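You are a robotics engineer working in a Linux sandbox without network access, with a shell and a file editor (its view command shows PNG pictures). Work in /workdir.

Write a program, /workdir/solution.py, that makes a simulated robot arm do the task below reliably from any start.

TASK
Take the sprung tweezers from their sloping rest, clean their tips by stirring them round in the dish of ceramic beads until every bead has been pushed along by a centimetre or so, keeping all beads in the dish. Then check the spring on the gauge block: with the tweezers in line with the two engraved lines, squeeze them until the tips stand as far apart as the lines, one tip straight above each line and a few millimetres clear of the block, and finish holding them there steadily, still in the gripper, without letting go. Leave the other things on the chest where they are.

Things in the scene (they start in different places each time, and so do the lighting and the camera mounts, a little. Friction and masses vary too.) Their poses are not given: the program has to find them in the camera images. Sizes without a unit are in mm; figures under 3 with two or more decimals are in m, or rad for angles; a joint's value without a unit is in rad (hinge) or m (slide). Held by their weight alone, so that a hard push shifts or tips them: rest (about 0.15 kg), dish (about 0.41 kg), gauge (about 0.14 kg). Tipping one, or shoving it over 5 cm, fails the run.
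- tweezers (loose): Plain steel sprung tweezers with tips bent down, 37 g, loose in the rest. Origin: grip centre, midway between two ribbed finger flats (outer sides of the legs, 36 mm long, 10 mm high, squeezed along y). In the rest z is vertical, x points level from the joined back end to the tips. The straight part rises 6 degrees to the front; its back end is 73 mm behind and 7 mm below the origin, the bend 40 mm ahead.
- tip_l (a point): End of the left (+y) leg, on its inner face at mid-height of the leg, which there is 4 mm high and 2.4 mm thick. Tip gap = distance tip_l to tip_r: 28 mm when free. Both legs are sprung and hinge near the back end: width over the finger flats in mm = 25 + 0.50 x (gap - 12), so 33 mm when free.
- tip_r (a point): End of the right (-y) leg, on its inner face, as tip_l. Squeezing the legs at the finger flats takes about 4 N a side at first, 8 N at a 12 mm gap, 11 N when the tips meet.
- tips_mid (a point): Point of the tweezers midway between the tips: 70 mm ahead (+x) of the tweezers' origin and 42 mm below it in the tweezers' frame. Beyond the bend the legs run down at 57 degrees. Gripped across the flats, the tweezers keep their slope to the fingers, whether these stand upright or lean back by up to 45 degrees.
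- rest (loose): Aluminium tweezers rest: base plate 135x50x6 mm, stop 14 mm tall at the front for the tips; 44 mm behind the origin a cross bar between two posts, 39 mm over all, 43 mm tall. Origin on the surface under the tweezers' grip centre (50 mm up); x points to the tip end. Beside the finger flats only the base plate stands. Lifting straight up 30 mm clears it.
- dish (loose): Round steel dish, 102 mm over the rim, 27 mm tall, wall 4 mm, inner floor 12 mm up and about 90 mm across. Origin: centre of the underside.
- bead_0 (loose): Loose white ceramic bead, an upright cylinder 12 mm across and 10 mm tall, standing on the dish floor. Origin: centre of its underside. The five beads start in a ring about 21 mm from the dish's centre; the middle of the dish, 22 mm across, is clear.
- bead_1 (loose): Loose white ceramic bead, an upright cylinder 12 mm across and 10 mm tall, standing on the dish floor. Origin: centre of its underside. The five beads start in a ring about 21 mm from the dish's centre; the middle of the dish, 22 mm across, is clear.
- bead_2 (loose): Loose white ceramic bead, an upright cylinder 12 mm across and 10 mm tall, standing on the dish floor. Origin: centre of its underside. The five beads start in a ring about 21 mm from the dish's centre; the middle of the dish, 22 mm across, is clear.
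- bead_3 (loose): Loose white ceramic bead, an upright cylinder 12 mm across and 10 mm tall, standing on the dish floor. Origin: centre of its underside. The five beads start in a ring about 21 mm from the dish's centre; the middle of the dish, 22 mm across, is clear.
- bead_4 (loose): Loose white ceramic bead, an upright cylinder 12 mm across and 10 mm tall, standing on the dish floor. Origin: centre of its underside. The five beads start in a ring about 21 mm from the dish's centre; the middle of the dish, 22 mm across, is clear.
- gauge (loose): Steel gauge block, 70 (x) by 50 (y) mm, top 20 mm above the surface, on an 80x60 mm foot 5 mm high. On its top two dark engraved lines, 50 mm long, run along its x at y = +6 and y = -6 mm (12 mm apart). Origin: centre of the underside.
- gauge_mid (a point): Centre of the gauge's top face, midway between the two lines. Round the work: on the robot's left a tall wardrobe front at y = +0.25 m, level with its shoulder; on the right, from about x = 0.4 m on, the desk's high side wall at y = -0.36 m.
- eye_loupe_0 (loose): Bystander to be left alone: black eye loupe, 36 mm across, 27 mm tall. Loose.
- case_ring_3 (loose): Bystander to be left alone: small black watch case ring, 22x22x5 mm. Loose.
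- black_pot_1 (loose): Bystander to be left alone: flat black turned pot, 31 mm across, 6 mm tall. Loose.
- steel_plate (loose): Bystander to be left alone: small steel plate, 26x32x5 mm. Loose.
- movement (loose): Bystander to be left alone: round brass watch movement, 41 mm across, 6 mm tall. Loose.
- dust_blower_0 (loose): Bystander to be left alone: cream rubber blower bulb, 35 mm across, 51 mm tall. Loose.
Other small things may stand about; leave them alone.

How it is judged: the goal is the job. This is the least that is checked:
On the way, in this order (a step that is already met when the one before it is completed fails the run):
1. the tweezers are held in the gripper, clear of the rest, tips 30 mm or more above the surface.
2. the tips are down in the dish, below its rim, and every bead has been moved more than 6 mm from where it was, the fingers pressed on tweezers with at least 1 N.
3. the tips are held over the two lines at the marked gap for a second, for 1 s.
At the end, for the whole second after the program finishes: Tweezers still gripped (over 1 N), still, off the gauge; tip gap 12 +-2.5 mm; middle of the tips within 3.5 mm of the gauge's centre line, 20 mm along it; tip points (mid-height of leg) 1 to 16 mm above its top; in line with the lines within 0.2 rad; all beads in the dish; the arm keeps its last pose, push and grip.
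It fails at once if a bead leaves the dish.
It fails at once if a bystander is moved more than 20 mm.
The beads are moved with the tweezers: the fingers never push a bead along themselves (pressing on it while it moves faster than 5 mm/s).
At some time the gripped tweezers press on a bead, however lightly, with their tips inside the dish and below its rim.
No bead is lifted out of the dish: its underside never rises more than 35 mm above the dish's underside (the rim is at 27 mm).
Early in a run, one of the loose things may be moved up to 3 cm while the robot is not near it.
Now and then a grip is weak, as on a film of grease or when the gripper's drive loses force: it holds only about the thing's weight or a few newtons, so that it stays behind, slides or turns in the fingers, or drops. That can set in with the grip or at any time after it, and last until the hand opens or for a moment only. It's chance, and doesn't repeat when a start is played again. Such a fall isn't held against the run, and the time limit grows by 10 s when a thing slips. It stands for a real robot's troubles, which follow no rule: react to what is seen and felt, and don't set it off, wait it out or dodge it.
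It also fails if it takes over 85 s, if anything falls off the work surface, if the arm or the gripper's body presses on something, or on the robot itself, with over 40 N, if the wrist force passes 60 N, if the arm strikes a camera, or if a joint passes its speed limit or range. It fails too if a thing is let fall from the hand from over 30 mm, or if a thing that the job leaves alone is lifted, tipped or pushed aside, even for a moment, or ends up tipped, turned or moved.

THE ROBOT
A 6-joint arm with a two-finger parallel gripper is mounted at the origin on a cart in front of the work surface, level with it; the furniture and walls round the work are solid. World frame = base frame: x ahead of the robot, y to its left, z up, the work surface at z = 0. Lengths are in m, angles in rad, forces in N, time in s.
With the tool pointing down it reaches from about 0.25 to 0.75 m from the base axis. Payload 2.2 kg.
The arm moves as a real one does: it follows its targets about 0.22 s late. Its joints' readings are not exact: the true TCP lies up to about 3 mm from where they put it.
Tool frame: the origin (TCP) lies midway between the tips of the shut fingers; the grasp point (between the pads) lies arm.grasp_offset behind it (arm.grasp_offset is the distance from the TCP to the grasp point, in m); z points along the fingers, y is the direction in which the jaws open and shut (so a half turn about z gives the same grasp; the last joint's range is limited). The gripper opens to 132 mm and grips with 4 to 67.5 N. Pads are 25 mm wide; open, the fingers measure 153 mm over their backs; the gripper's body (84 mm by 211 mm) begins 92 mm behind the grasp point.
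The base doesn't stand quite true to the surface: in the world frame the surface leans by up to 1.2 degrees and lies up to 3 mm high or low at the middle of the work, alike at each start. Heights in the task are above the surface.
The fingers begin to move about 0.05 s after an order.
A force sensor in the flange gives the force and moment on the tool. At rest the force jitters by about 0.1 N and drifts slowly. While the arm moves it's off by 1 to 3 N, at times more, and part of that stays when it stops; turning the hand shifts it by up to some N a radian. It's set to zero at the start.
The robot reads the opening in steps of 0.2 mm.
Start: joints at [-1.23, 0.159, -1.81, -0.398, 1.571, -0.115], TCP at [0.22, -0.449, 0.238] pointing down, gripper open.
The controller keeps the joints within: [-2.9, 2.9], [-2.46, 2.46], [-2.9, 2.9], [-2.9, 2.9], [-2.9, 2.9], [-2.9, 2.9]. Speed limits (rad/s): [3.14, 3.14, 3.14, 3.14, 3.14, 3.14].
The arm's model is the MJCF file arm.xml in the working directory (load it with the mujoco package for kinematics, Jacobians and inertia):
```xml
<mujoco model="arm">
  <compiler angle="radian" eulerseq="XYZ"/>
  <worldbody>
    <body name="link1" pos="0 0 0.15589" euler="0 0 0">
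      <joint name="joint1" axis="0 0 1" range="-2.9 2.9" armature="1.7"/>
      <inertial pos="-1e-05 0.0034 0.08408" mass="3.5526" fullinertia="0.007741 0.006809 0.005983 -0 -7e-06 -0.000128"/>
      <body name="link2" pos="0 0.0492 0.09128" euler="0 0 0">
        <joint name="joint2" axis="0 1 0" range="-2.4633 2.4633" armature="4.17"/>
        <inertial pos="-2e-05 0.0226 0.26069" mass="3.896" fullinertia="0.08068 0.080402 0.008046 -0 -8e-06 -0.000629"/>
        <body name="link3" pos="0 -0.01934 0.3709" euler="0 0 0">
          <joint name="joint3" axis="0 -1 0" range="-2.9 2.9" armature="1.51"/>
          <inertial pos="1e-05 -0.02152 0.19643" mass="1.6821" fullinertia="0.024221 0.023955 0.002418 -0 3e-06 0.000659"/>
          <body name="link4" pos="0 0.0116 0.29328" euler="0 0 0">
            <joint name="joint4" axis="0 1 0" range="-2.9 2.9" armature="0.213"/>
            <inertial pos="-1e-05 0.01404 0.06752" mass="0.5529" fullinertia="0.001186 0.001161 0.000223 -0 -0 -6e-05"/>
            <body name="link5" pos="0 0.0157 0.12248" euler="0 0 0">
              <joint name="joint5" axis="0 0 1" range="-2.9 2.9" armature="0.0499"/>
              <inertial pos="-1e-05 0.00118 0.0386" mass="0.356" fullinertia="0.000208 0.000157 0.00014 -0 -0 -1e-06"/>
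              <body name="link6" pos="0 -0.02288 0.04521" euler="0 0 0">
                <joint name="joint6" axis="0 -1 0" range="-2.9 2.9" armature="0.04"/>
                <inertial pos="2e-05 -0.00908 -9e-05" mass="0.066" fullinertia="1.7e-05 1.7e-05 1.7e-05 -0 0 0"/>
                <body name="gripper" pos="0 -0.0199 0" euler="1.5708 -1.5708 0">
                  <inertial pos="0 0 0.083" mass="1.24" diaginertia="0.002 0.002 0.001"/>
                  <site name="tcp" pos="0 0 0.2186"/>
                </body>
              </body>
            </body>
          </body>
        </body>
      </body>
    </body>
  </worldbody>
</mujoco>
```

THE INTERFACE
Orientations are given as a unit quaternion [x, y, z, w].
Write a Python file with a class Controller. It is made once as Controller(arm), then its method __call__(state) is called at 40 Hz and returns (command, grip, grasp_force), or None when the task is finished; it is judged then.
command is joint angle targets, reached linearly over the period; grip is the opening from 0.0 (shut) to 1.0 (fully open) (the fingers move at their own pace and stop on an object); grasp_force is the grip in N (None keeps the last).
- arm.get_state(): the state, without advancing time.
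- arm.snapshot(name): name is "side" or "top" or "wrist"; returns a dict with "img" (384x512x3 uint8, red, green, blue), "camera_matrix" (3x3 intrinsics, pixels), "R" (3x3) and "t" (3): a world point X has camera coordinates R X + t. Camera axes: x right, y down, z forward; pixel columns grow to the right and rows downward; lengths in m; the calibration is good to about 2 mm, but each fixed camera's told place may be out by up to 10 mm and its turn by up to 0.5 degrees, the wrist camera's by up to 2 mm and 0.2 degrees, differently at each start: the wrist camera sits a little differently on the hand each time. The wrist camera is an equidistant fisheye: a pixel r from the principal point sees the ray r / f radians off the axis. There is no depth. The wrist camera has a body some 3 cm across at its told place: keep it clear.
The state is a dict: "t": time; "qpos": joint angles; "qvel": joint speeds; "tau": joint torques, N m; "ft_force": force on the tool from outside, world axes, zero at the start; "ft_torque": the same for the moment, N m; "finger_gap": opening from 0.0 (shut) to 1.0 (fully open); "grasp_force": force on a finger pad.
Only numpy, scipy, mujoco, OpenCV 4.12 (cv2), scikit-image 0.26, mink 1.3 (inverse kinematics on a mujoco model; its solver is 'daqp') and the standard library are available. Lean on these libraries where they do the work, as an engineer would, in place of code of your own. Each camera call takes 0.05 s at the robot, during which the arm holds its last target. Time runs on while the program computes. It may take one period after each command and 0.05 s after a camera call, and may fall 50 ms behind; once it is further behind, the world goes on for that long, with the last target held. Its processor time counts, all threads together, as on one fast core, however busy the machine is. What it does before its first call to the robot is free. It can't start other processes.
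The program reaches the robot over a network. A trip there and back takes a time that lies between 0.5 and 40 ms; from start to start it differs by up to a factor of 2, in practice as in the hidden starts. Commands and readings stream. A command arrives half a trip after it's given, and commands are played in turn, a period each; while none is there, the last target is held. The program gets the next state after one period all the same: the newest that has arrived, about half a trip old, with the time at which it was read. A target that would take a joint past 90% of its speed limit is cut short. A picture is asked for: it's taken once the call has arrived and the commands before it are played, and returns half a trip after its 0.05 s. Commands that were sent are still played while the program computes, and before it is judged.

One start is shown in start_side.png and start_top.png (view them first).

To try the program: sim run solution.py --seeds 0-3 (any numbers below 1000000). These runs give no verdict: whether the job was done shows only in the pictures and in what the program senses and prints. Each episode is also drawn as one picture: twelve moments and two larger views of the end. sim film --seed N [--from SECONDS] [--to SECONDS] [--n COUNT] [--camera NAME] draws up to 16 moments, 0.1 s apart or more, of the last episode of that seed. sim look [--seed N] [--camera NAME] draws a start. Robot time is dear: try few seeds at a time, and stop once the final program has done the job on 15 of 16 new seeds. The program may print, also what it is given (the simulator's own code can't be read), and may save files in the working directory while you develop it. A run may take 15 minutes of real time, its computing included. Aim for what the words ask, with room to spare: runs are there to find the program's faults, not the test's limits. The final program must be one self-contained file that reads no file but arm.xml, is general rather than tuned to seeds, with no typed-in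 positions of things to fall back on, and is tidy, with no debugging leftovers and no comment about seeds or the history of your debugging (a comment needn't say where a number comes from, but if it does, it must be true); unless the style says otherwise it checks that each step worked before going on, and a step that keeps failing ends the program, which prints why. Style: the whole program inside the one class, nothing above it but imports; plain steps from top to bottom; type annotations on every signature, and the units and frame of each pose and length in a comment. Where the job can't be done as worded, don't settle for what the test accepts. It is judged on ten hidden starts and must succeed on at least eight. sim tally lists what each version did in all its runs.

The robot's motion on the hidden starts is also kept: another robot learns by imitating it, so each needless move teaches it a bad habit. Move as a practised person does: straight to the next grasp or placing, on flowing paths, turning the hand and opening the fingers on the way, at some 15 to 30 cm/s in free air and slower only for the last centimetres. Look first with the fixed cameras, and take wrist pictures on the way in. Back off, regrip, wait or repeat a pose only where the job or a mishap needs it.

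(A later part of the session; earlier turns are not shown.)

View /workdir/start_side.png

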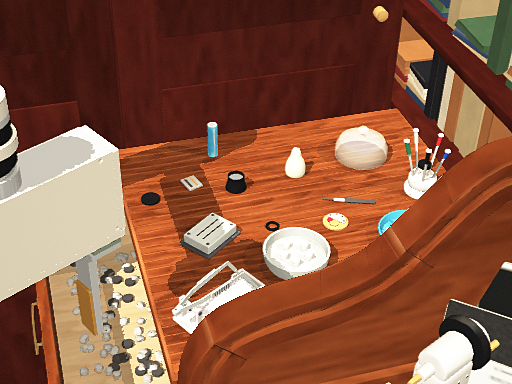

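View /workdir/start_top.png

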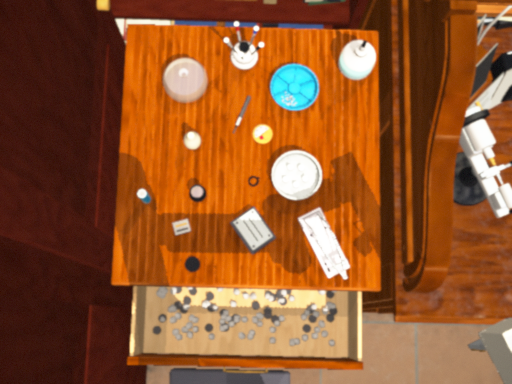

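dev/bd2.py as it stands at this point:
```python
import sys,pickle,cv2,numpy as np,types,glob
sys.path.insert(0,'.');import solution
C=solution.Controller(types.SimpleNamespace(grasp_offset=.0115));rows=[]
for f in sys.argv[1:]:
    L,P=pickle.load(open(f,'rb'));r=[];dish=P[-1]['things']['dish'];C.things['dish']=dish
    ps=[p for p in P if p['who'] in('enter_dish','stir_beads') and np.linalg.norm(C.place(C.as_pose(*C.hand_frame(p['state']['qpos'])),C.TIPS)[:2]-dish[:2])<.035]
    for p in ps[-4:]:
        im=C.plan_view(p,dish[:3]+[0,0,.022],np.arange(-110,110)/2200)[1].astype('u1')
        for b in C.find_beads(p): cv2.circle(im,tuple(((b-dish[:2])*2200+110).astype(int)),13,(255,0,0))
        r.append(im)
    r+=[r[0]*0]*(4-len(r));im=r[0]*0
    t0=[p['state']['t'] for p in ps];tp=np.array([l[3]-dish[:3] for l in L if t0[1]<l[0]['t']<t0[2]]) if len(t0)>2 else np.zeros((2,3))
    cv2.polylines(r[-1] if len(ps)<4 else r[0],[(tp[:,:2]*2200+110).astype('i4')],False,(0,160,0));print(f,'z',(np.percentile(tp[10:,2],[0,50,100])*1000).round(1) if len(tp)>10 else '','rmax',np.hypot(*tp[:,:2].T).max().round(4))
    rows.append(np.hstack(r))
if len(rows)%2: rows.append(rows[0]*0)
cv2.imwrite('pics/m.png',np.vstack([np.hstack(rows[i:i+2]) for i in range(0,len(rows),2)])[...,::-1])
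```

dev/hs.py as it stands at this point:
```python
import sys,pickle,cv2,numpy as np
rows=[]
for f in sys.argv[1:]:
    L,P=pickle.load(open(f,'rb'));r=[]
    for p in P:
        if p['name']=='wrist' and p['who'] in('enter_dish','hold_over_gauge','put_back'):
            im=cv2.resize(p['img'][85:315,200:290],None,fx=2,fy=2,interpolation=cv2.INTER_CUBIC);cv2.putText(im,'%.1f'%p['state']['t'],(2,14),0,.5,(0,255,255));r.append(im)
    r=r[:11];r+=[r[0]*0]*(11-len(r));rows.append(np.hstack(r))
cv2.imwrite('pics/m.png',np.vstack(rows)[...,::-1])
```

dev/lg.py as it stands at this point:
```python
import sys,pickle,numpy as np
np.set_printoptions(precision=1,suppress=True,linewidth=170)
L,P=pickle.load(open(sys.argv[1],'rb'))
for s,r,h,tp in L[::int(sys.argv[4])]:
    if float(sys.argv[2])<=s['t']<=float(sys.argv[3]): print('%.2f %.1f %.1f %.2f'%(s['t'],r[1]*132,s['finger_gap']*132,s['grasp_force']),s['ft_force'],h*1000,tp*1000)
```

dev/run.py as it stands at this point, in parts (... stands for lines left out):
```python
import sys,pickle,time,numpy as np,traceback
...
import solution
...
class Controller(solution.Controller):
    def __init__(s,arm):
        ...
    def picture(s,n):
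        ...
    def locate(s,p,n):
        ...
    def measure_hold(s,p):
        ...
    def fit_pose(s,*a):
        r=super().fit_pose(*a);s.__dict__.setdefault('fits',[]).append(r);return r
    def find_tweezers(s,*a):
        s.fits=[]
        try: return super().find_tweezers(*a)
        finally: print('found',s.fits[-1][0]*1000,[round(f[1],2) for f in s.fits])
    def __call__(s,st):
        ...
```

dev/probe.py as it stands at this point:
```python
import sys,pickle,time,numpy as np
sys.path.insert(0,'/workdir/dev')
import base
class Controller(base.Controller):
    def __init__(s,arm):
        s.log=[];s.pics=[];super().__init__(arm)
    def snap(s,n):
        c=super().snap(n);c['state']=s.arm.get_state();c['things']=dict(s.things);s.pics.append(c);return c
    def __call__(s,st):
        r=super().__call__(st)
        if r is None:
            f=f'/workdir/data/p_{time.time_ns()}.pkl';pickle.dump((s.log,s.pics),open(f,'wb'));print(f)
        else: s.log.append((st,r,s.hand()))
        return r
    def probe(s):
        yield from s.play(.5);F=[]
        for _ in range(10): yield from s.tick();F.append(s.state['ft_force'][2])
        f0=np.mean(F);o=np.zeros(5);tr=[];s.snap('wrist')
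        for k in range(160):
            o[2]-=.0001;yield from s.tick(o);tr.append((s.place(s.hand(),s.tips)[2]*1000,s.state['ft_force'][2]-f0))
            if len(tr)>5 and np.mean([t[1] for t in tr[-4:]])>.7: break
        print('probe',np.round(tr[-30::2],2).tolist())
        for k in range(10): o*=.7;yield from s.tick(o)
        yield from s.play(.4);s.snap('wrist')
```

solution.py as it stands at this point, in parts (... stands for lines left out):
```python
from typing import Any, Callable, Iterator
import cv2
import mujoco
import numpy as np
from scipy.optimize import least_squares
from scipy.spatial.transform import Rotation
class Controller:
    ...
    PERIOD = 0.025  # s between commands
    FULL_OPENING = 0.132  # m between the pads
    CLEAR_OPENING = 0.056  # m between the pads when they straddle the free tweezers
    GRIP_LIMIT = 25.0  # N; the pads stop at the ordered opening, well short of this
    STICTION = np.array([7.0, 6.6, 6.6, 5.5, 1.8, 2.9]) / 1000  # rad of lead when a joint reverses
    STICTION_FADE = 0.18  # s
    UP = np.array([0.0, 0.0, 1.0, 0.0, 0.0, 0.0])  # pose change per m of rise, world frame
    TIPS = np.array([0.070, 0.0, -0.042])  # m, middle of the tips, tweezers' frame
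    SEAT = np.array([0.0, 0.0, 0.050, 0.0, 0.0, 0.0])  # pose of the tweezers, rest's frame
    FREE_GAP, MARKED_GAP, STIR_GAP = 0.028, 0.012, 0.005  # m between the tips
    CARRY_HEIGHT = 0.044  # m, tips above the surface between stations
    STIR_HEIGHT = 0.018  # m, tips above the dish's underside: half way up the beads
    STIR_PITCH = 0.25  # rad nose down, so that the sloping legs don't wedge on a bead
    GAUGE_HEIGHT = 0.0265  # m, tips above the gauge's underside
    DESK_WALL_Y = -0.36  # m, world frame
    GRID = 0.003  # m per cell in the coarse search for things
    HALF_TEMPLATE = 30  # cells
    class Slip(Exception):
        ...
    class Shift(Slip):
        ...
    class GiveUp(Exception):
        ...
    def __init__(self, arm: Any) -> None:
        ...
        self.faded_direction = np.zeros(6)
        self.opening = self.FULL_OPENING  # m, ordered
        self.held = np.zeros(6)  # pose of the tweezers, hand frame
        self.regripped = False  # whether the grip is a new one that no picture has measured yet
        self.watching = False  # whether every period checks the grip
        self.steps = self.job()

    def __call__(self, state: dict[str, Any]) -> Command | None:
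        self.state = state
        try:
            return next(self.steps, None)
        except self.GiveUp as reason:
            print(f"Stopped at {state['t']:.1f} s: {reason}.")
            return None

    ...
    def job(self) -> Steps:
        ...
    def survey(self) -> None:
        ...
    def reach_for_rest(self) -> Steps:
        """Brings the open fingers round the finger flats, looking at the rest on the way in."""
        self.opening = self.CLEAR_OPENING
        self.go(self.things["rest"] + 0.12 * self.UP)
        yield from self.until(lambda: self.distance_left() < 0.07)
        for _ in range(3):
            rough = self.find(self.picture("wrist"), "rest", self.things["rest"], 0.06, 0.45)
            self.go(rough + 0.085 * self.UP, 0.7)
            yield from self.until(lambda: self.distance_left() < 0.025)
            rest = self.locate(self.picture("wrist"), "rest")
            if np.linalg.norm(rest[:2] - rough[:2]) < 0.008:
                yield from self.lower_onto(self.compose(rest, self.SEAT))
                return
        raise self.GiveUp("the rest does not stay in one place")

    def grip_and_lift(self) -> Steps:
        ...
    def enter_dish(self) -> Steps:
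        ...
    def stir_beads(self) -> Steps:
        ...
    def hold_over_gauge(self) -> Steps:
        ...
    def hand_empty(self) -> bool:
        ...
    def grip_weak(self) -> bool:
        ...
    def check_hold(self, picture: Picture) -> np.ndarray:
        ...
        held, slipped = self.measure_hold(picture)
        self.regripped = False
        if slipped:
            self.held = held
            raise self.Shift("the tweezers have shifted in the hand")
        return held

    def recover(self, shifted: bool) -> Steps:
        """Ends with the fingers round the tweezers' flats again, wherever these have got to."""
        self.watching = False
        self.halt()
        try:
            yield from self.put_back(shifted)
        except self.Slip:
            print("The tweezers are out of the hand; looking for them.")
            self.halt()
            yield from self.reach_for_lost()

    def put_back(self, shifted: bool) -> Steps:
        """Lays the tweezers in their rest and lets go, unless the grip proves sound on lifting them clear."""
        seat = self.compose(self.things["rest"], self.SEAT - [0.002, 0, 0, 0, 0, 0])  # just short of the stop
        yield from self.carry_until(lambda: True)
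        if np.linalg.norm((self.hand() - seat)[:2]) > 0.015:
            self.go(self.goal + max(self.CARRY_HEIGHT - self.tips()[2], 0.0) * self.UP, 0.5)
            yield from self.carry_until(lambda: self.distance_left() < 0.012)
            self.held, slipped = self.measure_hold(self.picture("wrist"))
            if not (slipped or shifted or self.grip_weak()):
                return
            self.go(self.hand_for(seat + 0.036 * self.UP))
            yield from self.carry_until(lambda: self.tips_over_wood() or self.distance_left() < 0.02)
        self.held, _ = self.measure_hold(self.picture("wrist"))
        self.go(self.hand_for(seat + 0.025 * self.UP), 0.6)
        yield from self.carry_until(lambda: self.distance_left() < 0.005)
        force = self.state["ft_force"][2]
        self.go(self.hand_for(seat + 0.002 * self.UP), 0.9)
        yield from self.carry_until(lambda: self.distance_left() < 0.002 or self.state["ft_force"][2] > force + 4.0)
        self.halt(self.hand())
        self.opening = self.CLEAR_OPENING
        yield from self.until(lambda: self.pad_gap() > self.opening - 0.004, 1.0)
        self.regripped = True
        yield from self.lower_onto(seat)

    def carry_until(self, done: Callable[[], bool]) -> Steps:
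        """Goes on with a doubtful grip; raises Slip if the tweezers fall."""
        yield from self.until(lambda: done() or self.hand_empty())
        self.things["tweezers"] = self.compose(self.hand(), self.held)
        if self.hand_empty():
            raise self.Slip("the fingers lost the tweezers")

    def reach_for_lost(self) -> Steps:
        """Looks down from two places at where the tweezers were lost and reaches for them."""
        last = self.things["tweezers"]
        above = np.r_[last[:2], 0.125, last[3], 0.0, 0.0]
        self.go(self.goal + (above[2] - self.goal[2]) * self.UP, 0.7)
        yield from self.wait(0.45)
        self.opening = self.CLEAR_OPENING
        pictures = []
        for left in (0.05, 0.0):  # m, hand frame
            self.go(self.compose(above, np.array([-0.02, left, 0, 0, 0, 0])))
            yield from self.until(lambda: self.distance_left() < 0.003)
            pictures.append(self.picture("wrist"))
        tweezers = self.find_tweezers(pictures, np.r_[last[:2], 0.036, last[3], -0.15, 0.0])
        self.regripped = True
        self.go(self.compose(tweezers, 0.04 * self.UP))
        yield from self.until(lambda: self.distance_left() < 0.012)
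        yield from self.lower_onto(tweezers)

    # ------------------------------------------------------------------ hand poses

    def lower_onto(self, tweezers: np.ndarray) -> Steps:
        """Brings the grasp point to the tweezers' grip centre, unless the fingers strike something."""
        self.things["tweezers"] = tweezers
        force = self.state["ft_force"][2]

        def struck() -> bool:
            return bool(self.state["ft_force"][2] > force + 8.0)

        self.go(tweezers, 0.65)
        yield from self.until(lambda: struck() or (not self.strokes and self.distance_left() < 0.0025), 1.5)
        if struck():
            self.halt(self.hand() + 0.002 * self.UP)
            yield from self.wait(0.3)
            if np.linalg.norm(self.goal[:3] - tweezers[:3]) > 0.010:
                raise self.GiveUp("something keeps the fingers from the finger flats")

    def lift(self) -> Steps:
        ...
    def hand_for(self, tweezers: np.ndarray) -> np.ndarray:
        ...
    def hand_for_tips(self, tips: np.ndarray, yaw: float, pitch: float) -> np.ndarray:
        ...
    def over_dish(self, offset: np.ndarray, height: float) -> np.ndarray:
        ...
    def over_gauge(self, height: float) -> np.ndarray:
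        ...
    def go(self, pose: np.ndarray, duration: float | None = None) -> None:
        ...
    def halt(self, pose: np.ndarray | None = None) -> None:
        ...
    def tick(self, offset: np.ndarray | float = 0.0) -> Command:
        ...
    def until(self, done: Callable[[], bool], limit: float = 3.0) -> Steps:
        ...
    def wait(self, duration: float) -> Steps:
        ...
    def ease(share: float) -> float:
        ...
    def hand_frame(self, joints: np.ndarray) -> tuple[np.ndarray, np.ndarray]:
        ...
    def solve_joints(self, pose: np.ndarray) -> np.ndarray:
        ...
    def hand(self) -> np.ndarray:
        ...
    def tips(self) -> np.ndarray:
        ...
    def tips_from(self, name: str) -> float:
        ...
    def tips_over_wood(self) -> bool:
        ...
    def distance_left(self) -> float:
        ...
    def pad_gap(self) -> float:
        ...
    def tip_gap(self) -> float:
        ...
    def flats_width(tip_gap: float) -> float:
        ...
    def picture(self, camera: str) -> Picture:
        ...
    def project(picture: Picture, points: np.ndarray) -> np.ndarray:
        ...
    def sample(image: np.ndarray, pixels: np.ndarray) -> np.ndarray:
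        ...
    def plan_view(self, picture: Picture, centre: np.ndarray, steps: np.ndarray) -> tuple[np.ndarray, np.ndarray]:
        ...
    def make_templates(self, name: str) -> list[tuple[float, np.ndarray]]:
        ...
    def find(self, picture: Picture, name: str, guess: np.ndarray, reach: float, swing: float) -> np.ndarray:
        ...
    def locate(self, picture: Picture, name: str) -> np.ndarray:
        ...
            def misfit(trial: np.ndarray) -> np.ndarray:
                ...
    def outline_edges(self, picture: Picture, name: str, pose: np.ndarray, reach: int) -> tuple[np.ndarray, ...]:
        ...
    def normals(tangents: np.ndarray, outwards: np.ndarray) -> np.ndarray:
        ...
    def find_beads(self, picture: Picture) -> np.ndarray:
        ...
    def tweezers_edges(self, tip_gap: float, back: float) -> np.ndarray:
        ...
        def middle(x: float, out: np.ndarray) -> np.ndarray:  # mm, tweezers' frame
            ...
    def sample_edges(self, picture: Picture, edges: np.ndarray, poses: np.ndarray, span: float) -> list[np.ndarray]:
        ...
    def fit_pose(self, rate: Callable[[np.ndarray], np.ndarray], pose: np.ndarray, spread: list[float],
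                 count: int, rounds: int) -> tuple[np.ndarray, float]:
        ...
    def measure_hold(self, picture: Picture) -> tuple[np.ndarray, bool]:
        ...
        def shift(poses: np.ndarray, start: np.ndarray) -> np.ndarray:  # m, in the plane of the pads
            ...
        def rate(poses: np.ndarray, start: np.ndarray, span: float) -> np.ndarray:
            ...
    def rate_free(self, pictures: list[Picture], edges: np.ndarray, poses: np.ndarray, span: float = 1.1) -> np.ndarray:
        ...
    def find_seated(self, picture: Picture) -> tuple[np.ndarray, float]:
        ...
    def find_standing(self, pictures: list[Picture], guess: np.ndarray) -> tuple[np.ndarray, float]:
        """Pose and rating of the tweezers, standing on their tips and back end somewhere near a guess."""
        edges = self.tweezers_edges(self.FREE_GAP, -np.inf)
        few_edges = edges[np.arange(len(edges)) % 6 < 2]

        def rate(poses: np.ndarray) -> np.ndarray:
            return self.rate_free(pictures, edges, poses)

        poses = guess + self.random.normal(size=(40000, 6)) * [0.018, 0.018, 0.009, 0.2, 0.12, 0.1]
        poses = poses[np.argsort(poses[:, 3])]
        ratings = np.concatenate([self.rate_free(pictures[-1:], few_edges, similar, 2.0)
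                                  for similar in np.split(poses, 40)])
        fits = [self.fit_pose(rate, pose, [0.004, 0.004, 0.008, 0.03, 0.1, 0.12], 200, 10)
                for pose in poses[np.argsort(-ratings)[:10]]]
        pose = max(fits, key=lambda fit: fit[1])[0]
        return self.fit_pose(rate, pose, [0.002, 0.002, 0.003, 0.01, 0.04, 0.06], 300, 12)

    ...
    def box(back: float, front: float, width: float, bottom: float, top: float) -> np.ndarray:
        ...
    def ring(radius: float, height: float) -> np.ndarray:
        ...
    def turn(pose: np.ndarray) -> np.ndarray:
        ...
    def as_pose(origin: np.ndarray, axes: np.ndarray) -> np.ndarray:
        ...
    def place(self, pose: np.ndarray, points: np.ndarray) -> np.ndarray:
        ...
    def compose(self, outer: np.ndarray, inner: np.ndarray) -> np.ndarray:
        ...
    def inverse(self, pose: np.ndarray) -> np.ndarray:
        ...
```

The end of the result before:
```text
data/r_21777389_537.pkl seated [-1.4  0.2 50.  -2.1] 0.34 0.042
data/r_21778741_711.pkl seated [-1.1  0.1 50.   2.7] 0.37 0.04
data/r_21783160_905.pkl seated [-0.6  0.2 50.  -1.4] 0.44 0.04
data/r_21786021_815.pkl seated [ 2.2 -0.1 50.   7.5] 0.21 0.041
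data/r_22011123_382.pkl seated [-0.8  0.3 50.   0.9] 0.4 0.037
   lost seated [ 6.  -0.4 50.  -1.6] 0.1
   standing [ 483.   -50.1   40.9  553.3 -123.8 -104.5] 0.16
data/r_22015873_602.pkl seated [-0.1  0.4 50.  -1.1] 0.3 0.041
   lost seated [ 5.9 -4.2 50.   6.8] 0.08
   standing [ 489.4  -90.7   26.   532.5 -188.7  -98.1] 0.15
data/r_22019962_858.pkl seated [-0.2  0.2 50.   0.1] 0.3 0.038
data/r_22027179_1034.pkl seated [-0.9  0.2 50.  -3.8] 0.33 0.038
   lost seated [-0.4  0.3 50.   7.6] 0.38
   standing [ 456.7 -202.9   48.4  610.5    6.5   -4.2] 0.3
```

```bash
cd /workdir; python - <<'E'
s=open('solution.py').read()
def rep(a,b):
    global s
    assert s.count(a)==1,a
    s=s.replace(a,b)
def between(a,b,new):
    global s
    i=s.index(a);j=s.index(b,i);s=s[:i]+new+s[j:]
between("    def recover(","    def carry_until(",'''    def recover(self, shifted: bool) -> Steps:
        """Ends with the fingers round the tweezers' flats again, wherever these have got to."""
        self.watching = False
        self.halt()
        try:
            self.go(self.goal + max(self.CARRY_HEIGHT - self.tips()[2], 0.0) * self.UP, 0.5)
            yield from self.carry_until(lambda: not self.strokes and self.distance_left() < 0.012)
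            self.held, slipped = self.measure_hold(self.picture("wrist"))
            if not (shifted or slipped or self.grip_weak()):
                print("The grip is sound again.")
                return
            yield from self.put_back()
        except self.Slip:
            print("The tweezers are out of the hand.")
            self.halt()
        yield from self.reach_again()

    def put_back(self) -> Steps:
        """Lays the tweezers in their rest and lets go."""
        seat = self.compose(self.things["rest"], self.SEAT - [0.004, 0, 0, 0, 0, 0])  # short of the stop
        self.go(self.hand_for(seat + 0.036 * self.UP))
        yield from self.carry_until(lambda: self.tips_over_wood() or self.distance_left() < 0.02)
        self.held, _ = self.measure_hold(self.picture("wrist"))
        self.go(self.hand_for(seat + 0.022 * self.UP), max(0.6, self.distance_left() / 0.12))
        yield from self.carry_until(lambda: self.distance_left() < 0.004)
        force = self.state["ft_force"][2]
        self.go(self.hand_for(seat + 0.001 * self.UP), 1.1)
        yield from self.carry_until(lambda: self.distance_left() < 0.002 or self.state["ft_force"][2] > force + 3.5)
        self.halt(self.hand())
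        self.opening = self.CLEAR_OPENING
        yield from self.until(lambda: self.pad_gap() > self.opening - 0.004, 1.0)

''')
between("    def reach_for_lost(","    # ------------------------------------------------------------------ hand poses",'''    def reach_again(self) -> Steps:
        """Looks down at where the tweezers left the hand and brings the open fingers round them."""
        last = self.things["tweezers"]
        above = np.r_[last[:2], 0.11, last[3], 0.0, 0.0]
        self.opening = self.CLEAR_OPENING
        self.regripped = True
        self.go(self.goal + (above[2] - self.goal[2]) * self.UP, 0.6)
        yield from self.wait(0.35)
        self.go(self.compose(above, np.array([-0.01, 0, 0, 0, 0, 0])))
        yield from self.until(lambda: self.distance_left() < 0.003)
        pictures = [self.picture("wrist")]
        tweezers, rating = self.find_seated(pictures[0])
        duration = 0.7
        if rating < 0.16 or np.linalg.norm(last[:2] - tweezers[:2]) > 0.04:
            self.go(self.compose(above, np.array([-0.01, 0.05, 0.01, 0, 0, 0])))  # a second view gives depth
            yield from self.until(lambda: self.distance_left() < 0.003)
            pictures.append(self.picture("wrist"))
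            tweezers, rating = self.find_standing(pictures, np.r_[last[:2], 0.036, last[3], -0.15, 0.0])
            if rating < 0.23 or abs(tweezers[5]) > 0.5:
                raise self.GiveUp("the tweezers are not to be seen standing where their flats can be gripped")
            duration = 2.2  # slowly, as other things may be in the fingers' way
        self.go(self.compose(tweezers, 0.035 * self.UP))
        yield from self.until(lambda: self.distance_left() < 0.012)
        yield from self.lower_onto(tweezers, duration)

''')
rep("def lower_onto(self, tweezers: np.ndarray)","def lower_onto(self, tweezers: np.ndarray, duration: float)")
rep("self.go(tweezers, 0.65)","self.go(tweezers, duration)");rep("< 0.0025), 1.5)","< 0.0025), duration + 0.8)")
rep("self.lower_onto(self.compose(rest, self.SEAT))","self.lower_onto(self.compose(rest, self.SEAT), 0.65)")
rep("pictures[-1:], few","pictures[:1], few")
open('solution.py','w').write(s)
r=open('dev/run.py').read()
i=r.index("    def find_tweezers");j=r.index("    def __call__")
r=r[:i]+'''    def find_seated(s,*a):
        r=super().find_seated(*a);print('seated',s.compose(s.inverse(s.things['rest']),r[0])*1000,round(r[1],2));return r
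    def find_standing(s,*a):
        r=super().find_standing(*a);print('standing',r[0]*1000,round(r[1],2));return r
'''+r[j:]
open('dev/run.py','w').write(r)
E
sed -i 's/reach_for_lost/reach_again/' dev/ls.py
cat > dev/runp.py <<'E'
import sys,numpy as np
sys.path.insert(0,'/workdir/dev')
import run
class Controller(run.Controller):
    def probe(s,name,top):
        F=[]
        for _ in range(10): yield s.tick();F.append(s.state['ft_force'][2])
        f0=np.mean(F);o=np.zeros(6);tr=[]
        for k in range(110):
            o[2]-=.00012;yield s.tick(o);tr.append(((s.tips()[2]-s.things[name][2])*1000-top,s.state['ft_force'][2]-f0))
            if len(tr)>5 and np.mean([t[1] for t in tr[-3:]])>.8: break
        print('PROBE',name,np.round(tr[-12::2],1).tolist())
    def job(s):
        yield from super().job()
        s.watching=False
        yield from s.probe('gauge',20)
E
sim run dev/runp.py --seeds 30-37 | grep -v "drawn\|peaks (" 
```

```text
seed 30: ran (26.94 s)
  printed:
    2.29 rest [ 452.5 -196.6   -1.2  575.6]
    4.44 hold [ 69.2  -2.6 -42.6] [-0.7 -0.5  0.6] -0.27 | [ 68.1  -2.6 -41.8] [-1.7  0.6  5.6] -0.04 | False True 10.75
    4.80 dish [511.4 -41.7   0.4  27.6]
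    Beads seen: 5, moved by at least [22. 21. 18. 15. 20.] mm.
    11.45 hold [ 69.3  -2.  -42.6] [-0.7 -0.5  0.6] -0.24 | [ 68.2  -2.  -41.2] [-1.7  1.   3.4] -0.01 | False True 7.78
    11.80 gauge [ 640.6 -140.6   -0.7  633.8]
    14.28 hold [ 69.3  -1.5 -42.6] [-0.7 -0.5  0.6] -0.26 | [ 70.   -1.5 -38.5] [ -0.5   2.8 -10.9] -0.02 | True False 7.78
    At 14.3 s the tweezers have shifted in the hand.
    14.85 hold [ 70.   -1.9 -38.5] [ -0.5   2.8 -10.9] -0.22 | [ 70.9  -1.9 -36.6] [ -0.3   3.4 -28.8] -0.02 | False False 7.78
    15.62 hold [ 70.   -2.  -38.5] [ -0.5   2.8 -10.9] -0.30 | [ 68.2  -2.  -41.6] [  2.8   7.2 100.5] -0.09 | False True 7.78
    seated [-5.9 -0.7 50.   5.1  0.   0. ] 0.33
    21.48 hold [ 71.1  -1.7 -42.5] [ 1.1 -0.5  0.7] -0.08 | [ 71.1  -1.7 -42.5] [ 1.  -0.5 -0.7] -0.01 | False True 8.06
    21.96 gauge [ 641.2 -139.1   -1.   632.8]
    24.12 hold [ 71.1  -1.5 -42.5] [ 1.1 -0.5  0.7] -0.20 | [ 72.1  -1.5 -39.4] [  1.7   1.9 -10.2] -0.03 | False False 8.06
    24.12 gauge [ 639.9 -139.1   -1.   631.1]
    Tips over the gauge: 1.1 mm along, -0.8 mm across, 6.5 mm up, 11.7 mm apart.
    Done at 24.1 s.
    PROBE gauge [[3.2, -0.4], [3.0, 0.0], [2.8, 0.2], [2.6, 0.1], [2.5, 0.4], [2.3, 0.8]]
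    /workdir/data/r_22145958_973.pkl
seed 31: ran (49.93 s)
  printed:
    2.37 rest [ 477.6 -207.1   -0.4  524.4]
    4.42 hold [ 69.6   3.4 -42.6] [-0.2 -0.6  0.6] -0.15 | [ 58.5   2.7 -59.9] [  1.1  -1.9 249.5] -0.08 | True True 10.04
    At 4.4 s the tweezers have shifted in the hand.
    5.01 hold [ 58.5   3.3 -59.9] [  1.1  -1.9 249.5] -0.44 | [ 68.2   3.9 -39.8] [ 0.8  6.  55.4] -0.40 | True True 10.04
    5.01 hold [ 68.2   4.  -39.8] [ 0.8  6.  55.4] -0.41 | [ 68.5   4.  -40.6] [ 1.1  5.3 55.9] -0.38 | False True 10.04
    seated [ -3.1  -5.4  50.  -20.8   0.    0. ] 0.34
    11.12 hold [ 69.9   1.9 -42.6] [-0.1 -0.6  0.4] -0.15 | [ 56.6   1.7 -76.1] [  0.5 -16.8 273. ] -0.12 | True True 9.57
    At 11.1 s the tweezers have shifted in the hand.
    11.74 hold [ 56.5  -5.9 -76.1] [  0.5 -16.8 273. ] -0.28 | [ 68.5  -6.2 -56. ] [  4.7  -5.1 132.4] -0.11 | True True 9.57
    11.74 hold [ 68.5  -5.9 -56. ] [  4.7  -5.1 132.4] -0.25 | [ 68.7  -5.9 -45.5] [ 3.   2.8 93.4] -0.08 | True True 9.57
    seated [ -4.2  -1.1  50.  -33.4   0.    0. ] 0.33
    18.15 hold [ 60.4   1.8 -42.6] [-9.5 -0.5  0.5] -0.14 | [ 55.9   1.4 -53.8] [  1.6   7.1 302. ] -0.12 | False True 10.0
    18.71 dish [ 651.1 -160.5    0.8   -7.6]
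    Beads seen: 3, moved by at least [22. 20.  5.] mm.
    Beads seen: 3, moved by at least [22.  9.  5.] mm.
    Beads seen: 3, moved by at least [22. 17.  9.] mm.
    34.55 hold [ 60.4  -2.6 -42.6] [-9.5 -0.5  0.5] -0.22 | [ 65.4  -2.6 -42.3] [-4.7 -0.5 -3.4] -0.17 | False True 7.73
    34.96 gauge [494.1 -59.6  -1.6 732.5]
    37.39 hold [ 60.4  -5.2 -42.6] [-9.5 -0.5  0.5] -0.28 | [ 73.5  -5.3 -34.1] [  1.1   3.6 -60.2] -0.05 | True False 7.73
    At 37.4 s the tweezers have shifted in the hand.
    37.98 hold [ 73.5  -4.4 -34.1] [  1.1   3.6 -60.2] -0.20 | [ 73.4  -4.4 -34. ] [  1.1   3.8 -58.8] -0.02 | False False 7.73
    38.66 hold [ 73.5  -4.4 -34.1] [  1.1   3.6 -60.2] -0.33 | [ 70.3  -4.4 -40.5] [0.4 1.8 3.5] -0.02 | True True 7.73
    seated [-5.  -0.4 50.   4.3  0.   0. ] 0.36
    44.46 hold [ 70.   -4.8 -42.6] [ 0.  -0.6  0.4] -0.26 | [ 69.5  -4.8 -42.8] [-0.  -0.1 10.6] -0.09 | False True 7.81
    44.78 gauge [494.4 -60.   -1.6 730.9]
    46.87 hold [ 70.   -4.6 -42.6] [ 0.  -0.6  0.4] -0.20 | [ 69.8  -4.6 -42.2] [0.1 0.4 8.3] -0.02 | False False 7.82
    46.87 gauge [494.2 -59.8  -1.2 730.4]
    Tips over the gauge: 0.0 mm along, -0.2 mm across, 6.2 mm up, 11.7 mm apart.
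    Done at 46.9 s.
    PROBE gauge [[1.9, -0.1], [1.7, 0.5], [1.5, 0.1], [1.2, 0.5], [1.0, 0.6], [0.8, 0.8]]
    /workdir/data/r_22160630_1859.pkl
seed 32: ran (21.16 s)
  printed:
    2.38 rest [ 450.1 -192.9    0.4  464.7]
    4.56 hold [ 69.8  -2.3 -42.5] [-0.2 -0.5  0.6] -0.28 | [ 68.7  -2.3 -38.8] [-0.3  4.9 24.4] -0.05 | False True 10.77
    5.02 dish [508.5 -37.1   2.5  18.2]
    Beads seen: 5, moved by at least [17. 18. 23. 27.  6.] mm.
    Beads seen: 5, moved by at least [15. 24. 23. 18.  1.] mm.
    Beads seen: 5, moved by at least [21. 18. 24. 24.  4.] mm.
    Stopped at 19.8 s: stirring does not move every bead.
    /workdir/data/r_22140898_762.pkl
seed 33: ran (20.9 s)
  printed:
    2.32 rest [ 461.9 -192.6   -0.2  435.9]
    4.37 hold [ 69.5  -2.8 -42.6] [-0.5 -0.6  0.7] -0.09 | [ 68.4  -2.8 -41.3] [-1.9  0.1 -9. ] -0.04 | False True 10.33
    4.70 dish [ 616.6 -152.8    0.5   -6.4]
    Beads seen: 5, moved by at least [26. 16.  5. 16. 18.] mm.
    Beads seen: 5, moved by at least [17. 18. 19. 25.  5.] mm.
    Beads seen: 5, moved by at least [19. 28.  6. 20. 19.] mm.
    Stopped at 19.5 s: stirring does not move every bead.
    /workdir/data/r_22140646_753.pkl
seed 34: ran (16.26 s)
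  printed:
    2.26 rest [ 443.6 -186.     0.2  599.7]
    4.37 hold [ 69.8  -2.1 -42.6] [-0.2 -0.6  0.6] -0.20 | [ 69.5  -2.1 -42.1] [-0.5 -0.1  0.8] -0.05 | False True 11.09
    4.64 dish [498.7 -44.8  -1.1  10.3]
    Beads seen: 5, moved by at least [16. 21. 18. 13. 25.] mm.
    11.25 hold [ 69.8  -1.5 -42.6] [-0.2 -0.6  0.6] -0.17 | [ 70.3  -1.5 -40.9] [ 0.1  0.7 -6.2] -0.02 | False True 7.97
    11.62 gauge [ 609.5 -130.3   -0.1  642.1]
    13.61 hold [ 69.8  -1.1 -42.6] [-0.2 -0.6  0.6] -0.21 | [ 70.3  -1.1 -41.4] [0.4 0.7 0.7] -0.02 | False False 7.97
    13.61 gauge [ 609.6 -130.1   -0.1  641.4]
    Tips over the gauge: -0.1 mm along, 0.1 mm across, 6.2 mm up, 11.7 mm apart.
    Done at 13.6 s.
    PROBE gauge [[4.3, 0.2], [4.0, 0.2], [3.7, 0.3], [3.5, 0.1], [3.2, 0.6], [3.0, 0.8]]
    /workdir/data/r_22158128_564.pkl
seed 35: ran (17.08 s)
  printed:
    2.31 rest [ 455.6 -196.9   -1.8  718.3]
    4.44 hold [ 70.1  -3.1 -42.6] [ 0.1 -0.6  0.4] -0.20 | [ 70.1  -3.1 -42.6] [ 0.1 -0.5  0.4] -0.04 | False False 11.1
    4.69 dish [483.3 -69.   -2.4 -13.5]
    Beads seen: 5, moved by at least [22. 21. 20. 12. 13.] mm.
    11.20 hold [ 70.1  -2.6 -42.6] [ 0.1 -0.6  0.4] -0.18 | [ 69.7  -2.6 -42.3] [-0.3 -0.2  1.7] -0.06 | False True 8.05
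    11.57 gauge [ 660.3 -148.4   -1.8  488.7]
    14.01 hold [ 70.1  -2.7 -42.6] [ 0.1 -0.6  0.4] -0.20 | [ 70.8  -2.7 -40.1] [0.8 1.9 0. ] -0.02 | False False 8.04
    14.01 gauge [ 660.5 -147.9   -1.3  487.8]
    Tips over the gauge: -0.4 mm along, -0.4 mm across, 6.0 mm up, 11.7 mm apart.
    Done at 14.0 s.
    PROBE gauge [[2.7, 0.3], [2.6, 0.0], [2.4, 0.7], [2.2, 0.6], [1.7, 0.8], [1.3, 0.9]]
    /workdir/data/r_22156583_597.pkl
seed 36: ran (17.5 s)
  printed:
    2.30 rest [ 451.7 -197.8   -1.2  500.6]
    4.41 hold [ 69.7   4.4 -42.6] [-0.2 -0.5  0.6] -0.18 | [ 53.7   4.  -55.2] [ -4.8   1.8 232.5] -0.13 | False True 10.25
    4.78 dish [ 616.8 -165.    -0.9    3.7]
    Beads seen: 5, moved by at least [13. 14. 15. 14. 17.] mm.
    11.40 hold [ 69.8  -3.  -42.6] [-0.2 -0.5  0.6] -0.17 | [ 69.3  -2.9 -42.9] [ -2.9  -4.8 -55.5] -0.08 | False True 7.81
    11.83 gauge [509.2 -73.6  -2.3 560.7]
    14.44 hold [ 69.8  -3.3 -42.6] [-0.2 -0.5  0.6] -0.19 | [ 69.4  -3.3 -42.4] [-0.4 -0.1  3.5] -0.02 | False False 7.81
    14.44 gauge [509.4 -73.5  -2.2 561.1]
    Tips over the gauge: -0.2 mm along, -0.0 mm across, 6.4 mm up, 11.7 mm apart.
    Done at 14.4 s.
    PROBE gauge [[3.3, 0.1], [2.8, -0.1], [2.3, 0.3], [1.9, 0.5], [1.7, 0.4], [1.4, 1.0]]
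    /workdir/data/r_22162486_612.pkl
seed 37: ran (17.02 s)
  printed:
    2.36 rest [ 468.8 -191.    -1.4  618.4]
    4.46 hold [ 69.3  -1.9 -42.6] [-0.7 -0.5  0.5] -0.14 | [ 68.6  -1.9 -42.5] [-1.1  0.1  9.2] -0.01 | False True 10.82
    4.74 dish [ 612.9 -165.4   -1.    -7.9]
    Beads seen: 5, moved by at least [20. 15. 19. 19. 19.] mm.
    11.24 hold [ 69.3  -1.6 -42.6] [-0.7 -0.5  0.5] -0.05 | [ 69.1  -1.6 -42.4] [-1.  -0.6 -2.3] -0.01 | False True 7.79
    11.68 gauge [472.1 -66.   -3.1 647.7]
    14.12 hold [ 69.3  -1.9 -42.6] [-0.7 -0.5  0.5] -0.15 | [ 70.2  -1.9 -39.2] [ 0.2  2.7 -1.3] -0.02 | False False 7.79
    14.12 gauge [472.3 -66.1  -3.1 647. ]
    Tips over the gauge: -0.1 mm along, 0.2 mm across, 6.6 mm up, 11.7 mm apart.
    Done at 14.1 s.
    PROBE gauge [[3.0, 0.2], [2.8, -0.2], [2.7, 0.5], [2.5, 0.8], [2.3, 0.4], [2.1, 1.1]]
    /workdir/data/r_22170669_595.pkl
8 run
```

```bash
cd /workdir; python dev/bd2.py data/r_22140898* data/r_22140646* data/r_22160630* data/r_22156583*; cp pics/m.png pics/m2.png; python dev/hs.py data/r_22145958* data/r_22160630* data/r_22162486*; python dev/lg.py data/r_22140898* 5 10 4
```

View /workdir/pics/m2.png

View /workdir/pics/m.png

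```text
data/r_22140898_762.pkl z [16.9 18.  19. ] rmax 0.0275
data/r_22140646_753.pkl z [16.2 17.9 19.6] rmax 0.0271
data/r_22160630_1859.pkl z [15.6 17.9 19.9] rmax 0.0268
data/r_22156583_597.pkl z [17.  18.  18.9] rmax 0.0274
5.17 21.5 21.8 10.78 [ 2.9  2.7 -1.1] [458.8 -59.5 100.5 537.2 233.6   3.3] [509.8 -31.7  42.9]
5.28 21.5 21.8 10.78 [ 3.5  2.7 -0.3] [459.4 -54.6 101.5 541.3 241.1   1.5] [510.  -26.9  43.5]
5.38 21.5 21.8 10.78 [ 3.5  2.  -1. ] [459.2 -54.5 101.3 542.  244.3  -0.3] [509.6 -26.9  43.1]
5.47 21.5 21.8 10.78 [ 3.1  3.6 -0.9] [459.7 -55.2  98.3 548.2 246.9   0.5] [509.8 -27.3  40. ]
5.58 21.5 21.8 10.78 [ 3.1  2.8 -1.8] [460.8 -58.2  92.8 555.2 246.   -0.3] [510.7 -29.9  34.5]
5.67 21.5 21.8 10.78 [ 3.4  1.9 -1.4] [459.3 -61.5  85.8 558.5 249.4   3. ] [508.8 -33.1  27.4]
5.86 21.5 21.8 10.78 [ 3.9  2.4 -0.7] [458.8 -64.6  80.2 559.7 250.1   4. ] [508.2 -36.2  21.7]
5.96 21.5 21.8 10.78 [ 3.3  2.4 -1. ] [458.9 -65.3  79.5 559.7 249.5   3.5] [508.4 -36.8  21.1]
6.06 21.5 21.8 10.78 [ 3.4  2.4 -0.6] [458.9 -65.3  79.2 559.8 249.8   3.7] [508.4 -36.8  20.8]
6.16 21.5 21.8 10.78 [ 3.8  1.6 -0.7] [458.8 -65.1  78.9 559.4 250.3   4. ] [508.3 -36.7  20.4]
6.26 21.5 21.8 10.78 [ 3.3  1.9 -1. ] [459.1 -63.2  78.9 558.2 250.2   2.7] [508.7 -34.9  20.4]
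6.36 21.5 21.8 10.78 [ 4.6  2.3 -1.4] [458.5 -59.8  78.6 559.  250.1   3.7] [508.  -31.3  20.1]
6.46 21.5 21.8 10.78 [ 3.1  1.8 -0.7] [454.6 -57.9  78.4 559.4 250.1   4.1] [504.1 -29.5  19.9]
6.56 21.5 21.8 10.76 [ 3.2  2.  -0.3] [450.  -57.1  78.7 559.2 249.5   3.5] [499.6 -28.7  20.2]
6.66 21.5 21.8 10.77 [ 2.8  3.8 -0.5] [446.3 -58.   78.9 562.6 248.6   4. ] [495.8 -29.4  20.5]
6.76 21.5 21.8 10.78 [ 2.9  3.2 -1.6] [444.8 -62.6  78.8 562.8 248.9   3.5] [494.2 -34.   20.4]
6.86 21.5 21.8 10.77 [ 3.1  2.9 -0.9] [444.3 -68.1  79.  561.7 249.4   3.6] [493.8 -39.6  20.6]
6.96 21.5 21.8 10.77 [ 2.4  2.2 -1.1] [444.5 -73.1  79.2 560.6 249.8   3.8] [493.9 -44.6  20.7]
7.06 21.5 21.8 10.78 [ 2.7  2.6 -1. ] [449.  -77.6  79.8 559.1 247.4   1.3] [498.7 -49.1  21.4]
7.16 21.5 21.8 10.78 [ 3.6  2.2 -1.8] [454.1 -79.3  79.5 559.6 248.    1.8] [503.7 -50.8  21.1]
7.26 21.5 21.8 10.70 [ 3.7  1.9 -1.3] [459.4 -80.4  79.1 559.9 248.8   2.7] [509.  -51.9  20.7]
7.36 21.5 21.8 10.76 [ 3.2  1.8 -0.5] [464.9 -80.8  79.  558.3 249.6   2.7] [514.5 -52.4  20.5]
7.46 21.5 21.8 10.78 [ 2.6  1.6 -0.3] [470.4 -78.2  78.9 557.6 249.5   2.9] [520.  -49.8  20.5]
7.56 21.5 21.8 10.77 [ 4.   1.6 -1.7] [475.1 -73.4  78.9 558.4 249.3   3.1] [524.7 -45.   20.4]
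7.66 21.5 21.8 10.77 [ 3.8  1.2 -1.5] [478.1 -67.2  79.1 559.3 249.1   3.1] [527.7 -38.8  20.6]
7.76 21.5 21.8 10.78 [ 3.9  2.5 -0.8] [478.7 -60.2  78.9 560.1 249.2   3.2] [528.2 -31.7  20.5]
7.86 21.5 21.8 10.78 [ 4.2  2.5 -0.9] [479.2 -53.7  78.8 560.4 248.    2.2] [528.8 -25.2  20.4]
7.96 21.5 21.8 10.78 [ 4.9  2.5 -1.8] [474.5 -47.7  78.2 561.5 251.    4.9] [523.8 -19.1  19.6]
8.06 21.5 21.8 10.82 [ 4.   3.5 -0.6] [467.9 -44.3  78.3 561.1 251.    5. ] [517.3 -15.7  19.7]
8.16 21.5 21.8 10.79 [ 3.9  2.6 -0.9] [460.4 -43.3  78.7 560.5 250.1   4.1] [509.9 -14.8  20.2]
8.26 21.5 21.8 10.78 [ 3.4  2.8 -1.4] [452.6 -43.1  78.9 561.7 249.2   4.2] [502.1 -14.5  20.5]
8.36 21.5 21.8 10.78 [ 2.5  3.  -0.4] [445.4 -47.   79.  562.8 249.2   3.9] [494.9 -18.3  20.6]
8.46 21.5 21.8 10.78 [ 2.   3.9 -0.8] [439.9 -53.7  79.  562.  249.3   3.6] [489.3 -25.1  20.6]
8.56 21.5 21.8 10.80 [ 2.2  2.2 -1.9] [437.5 -61.8  78.6 560.9 249.6   3.8] [487.  -33.2  20.2]
8.66 21.5 21.8 10.78 [ 4.6  0.8 -1.1] [436.8 -70.   79.  559.9 250.    4.1] [486.3 -41.5  20.5]
8.76 21.5 21.8 10.76 [ 2.3  2.1 -0.1] [437.7 -77.2  79.1 559.3 250.3   4.4] [487.2 -48.7  20.6]
8.86 21.5 21.8 10.76 [ 3.1  1.1 -0.3] [444.4 -83.4  79.8 558.2 247.2   1. ] [494.2 -55.   21.5]
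8.96 21.5 21.8 10.78 [ 3.   2.9 -1. ] [451.8 -85.8  79.5 559.6 247.7   1.7] [501.5 -57.4  21.2]
9.06 21.5 21.8 10.78 [2.9 1.9 0.1] [459.6 -87.5  79.1 559.8 248.7   2.7] [509.2 -59.1  20.7]
9.16 21.5 21.8 10.76 [ 3.8  1.4 -1.5] [467.6 -87.4  79.  557.7 249.7   2.3] [517.2 -59.1  20.5]
9.26 21.5 21.8 10.78 [ 4.   3.1 -0.4] [475.  -83.   78.9 557.4 249.3   2.8] [524.6 -54.7  20.5]
9.36 21.5 21.8 10.78 [ 3.2  2.  -1.2] [480.6 -76.2  78.9 558.5 249.2   3.1] [530.2 -47.8  20.4]
9.46 21.5 21.8 10.78 [ 3.9  2.3 -1.3] [483.1 -67.9  79.3 559.6 249.    3. ] [532.7 -39.4  20.8]
9.56 21.5 21.8 10.76 [ 3.7  1.6 -1.3] [483.9 -59.5  79.  560.4 248.2   2.4] [533.5 -31.   20.6]
9.66 21.5 21.8 10.78 [ 3.   1.7 -0.9] [482.7 -52.2  78.6 560.9 248.4   2.5] [532.3 -23.7  20.2]
9.76 21.5 21.8 10.78 [ 3.7  2.6 -0.8] [476.  -46.   77.9 561.9 251.8   5.6] [525.4 -17.4  19.3]
9.86 21.5 21.8 10.78 [ 3.2  2.3 -0.6] [468.9 -43.5  78.4 560.8 251.    4.8] [518.3 -14.9  19.8]
9.96 21.5 21.8 10.78 [ 3.2  3.  -0.8] [461.  -42.4  78.8 560.5 250.1   4. ] [510.4 -13.9  20.3]
```

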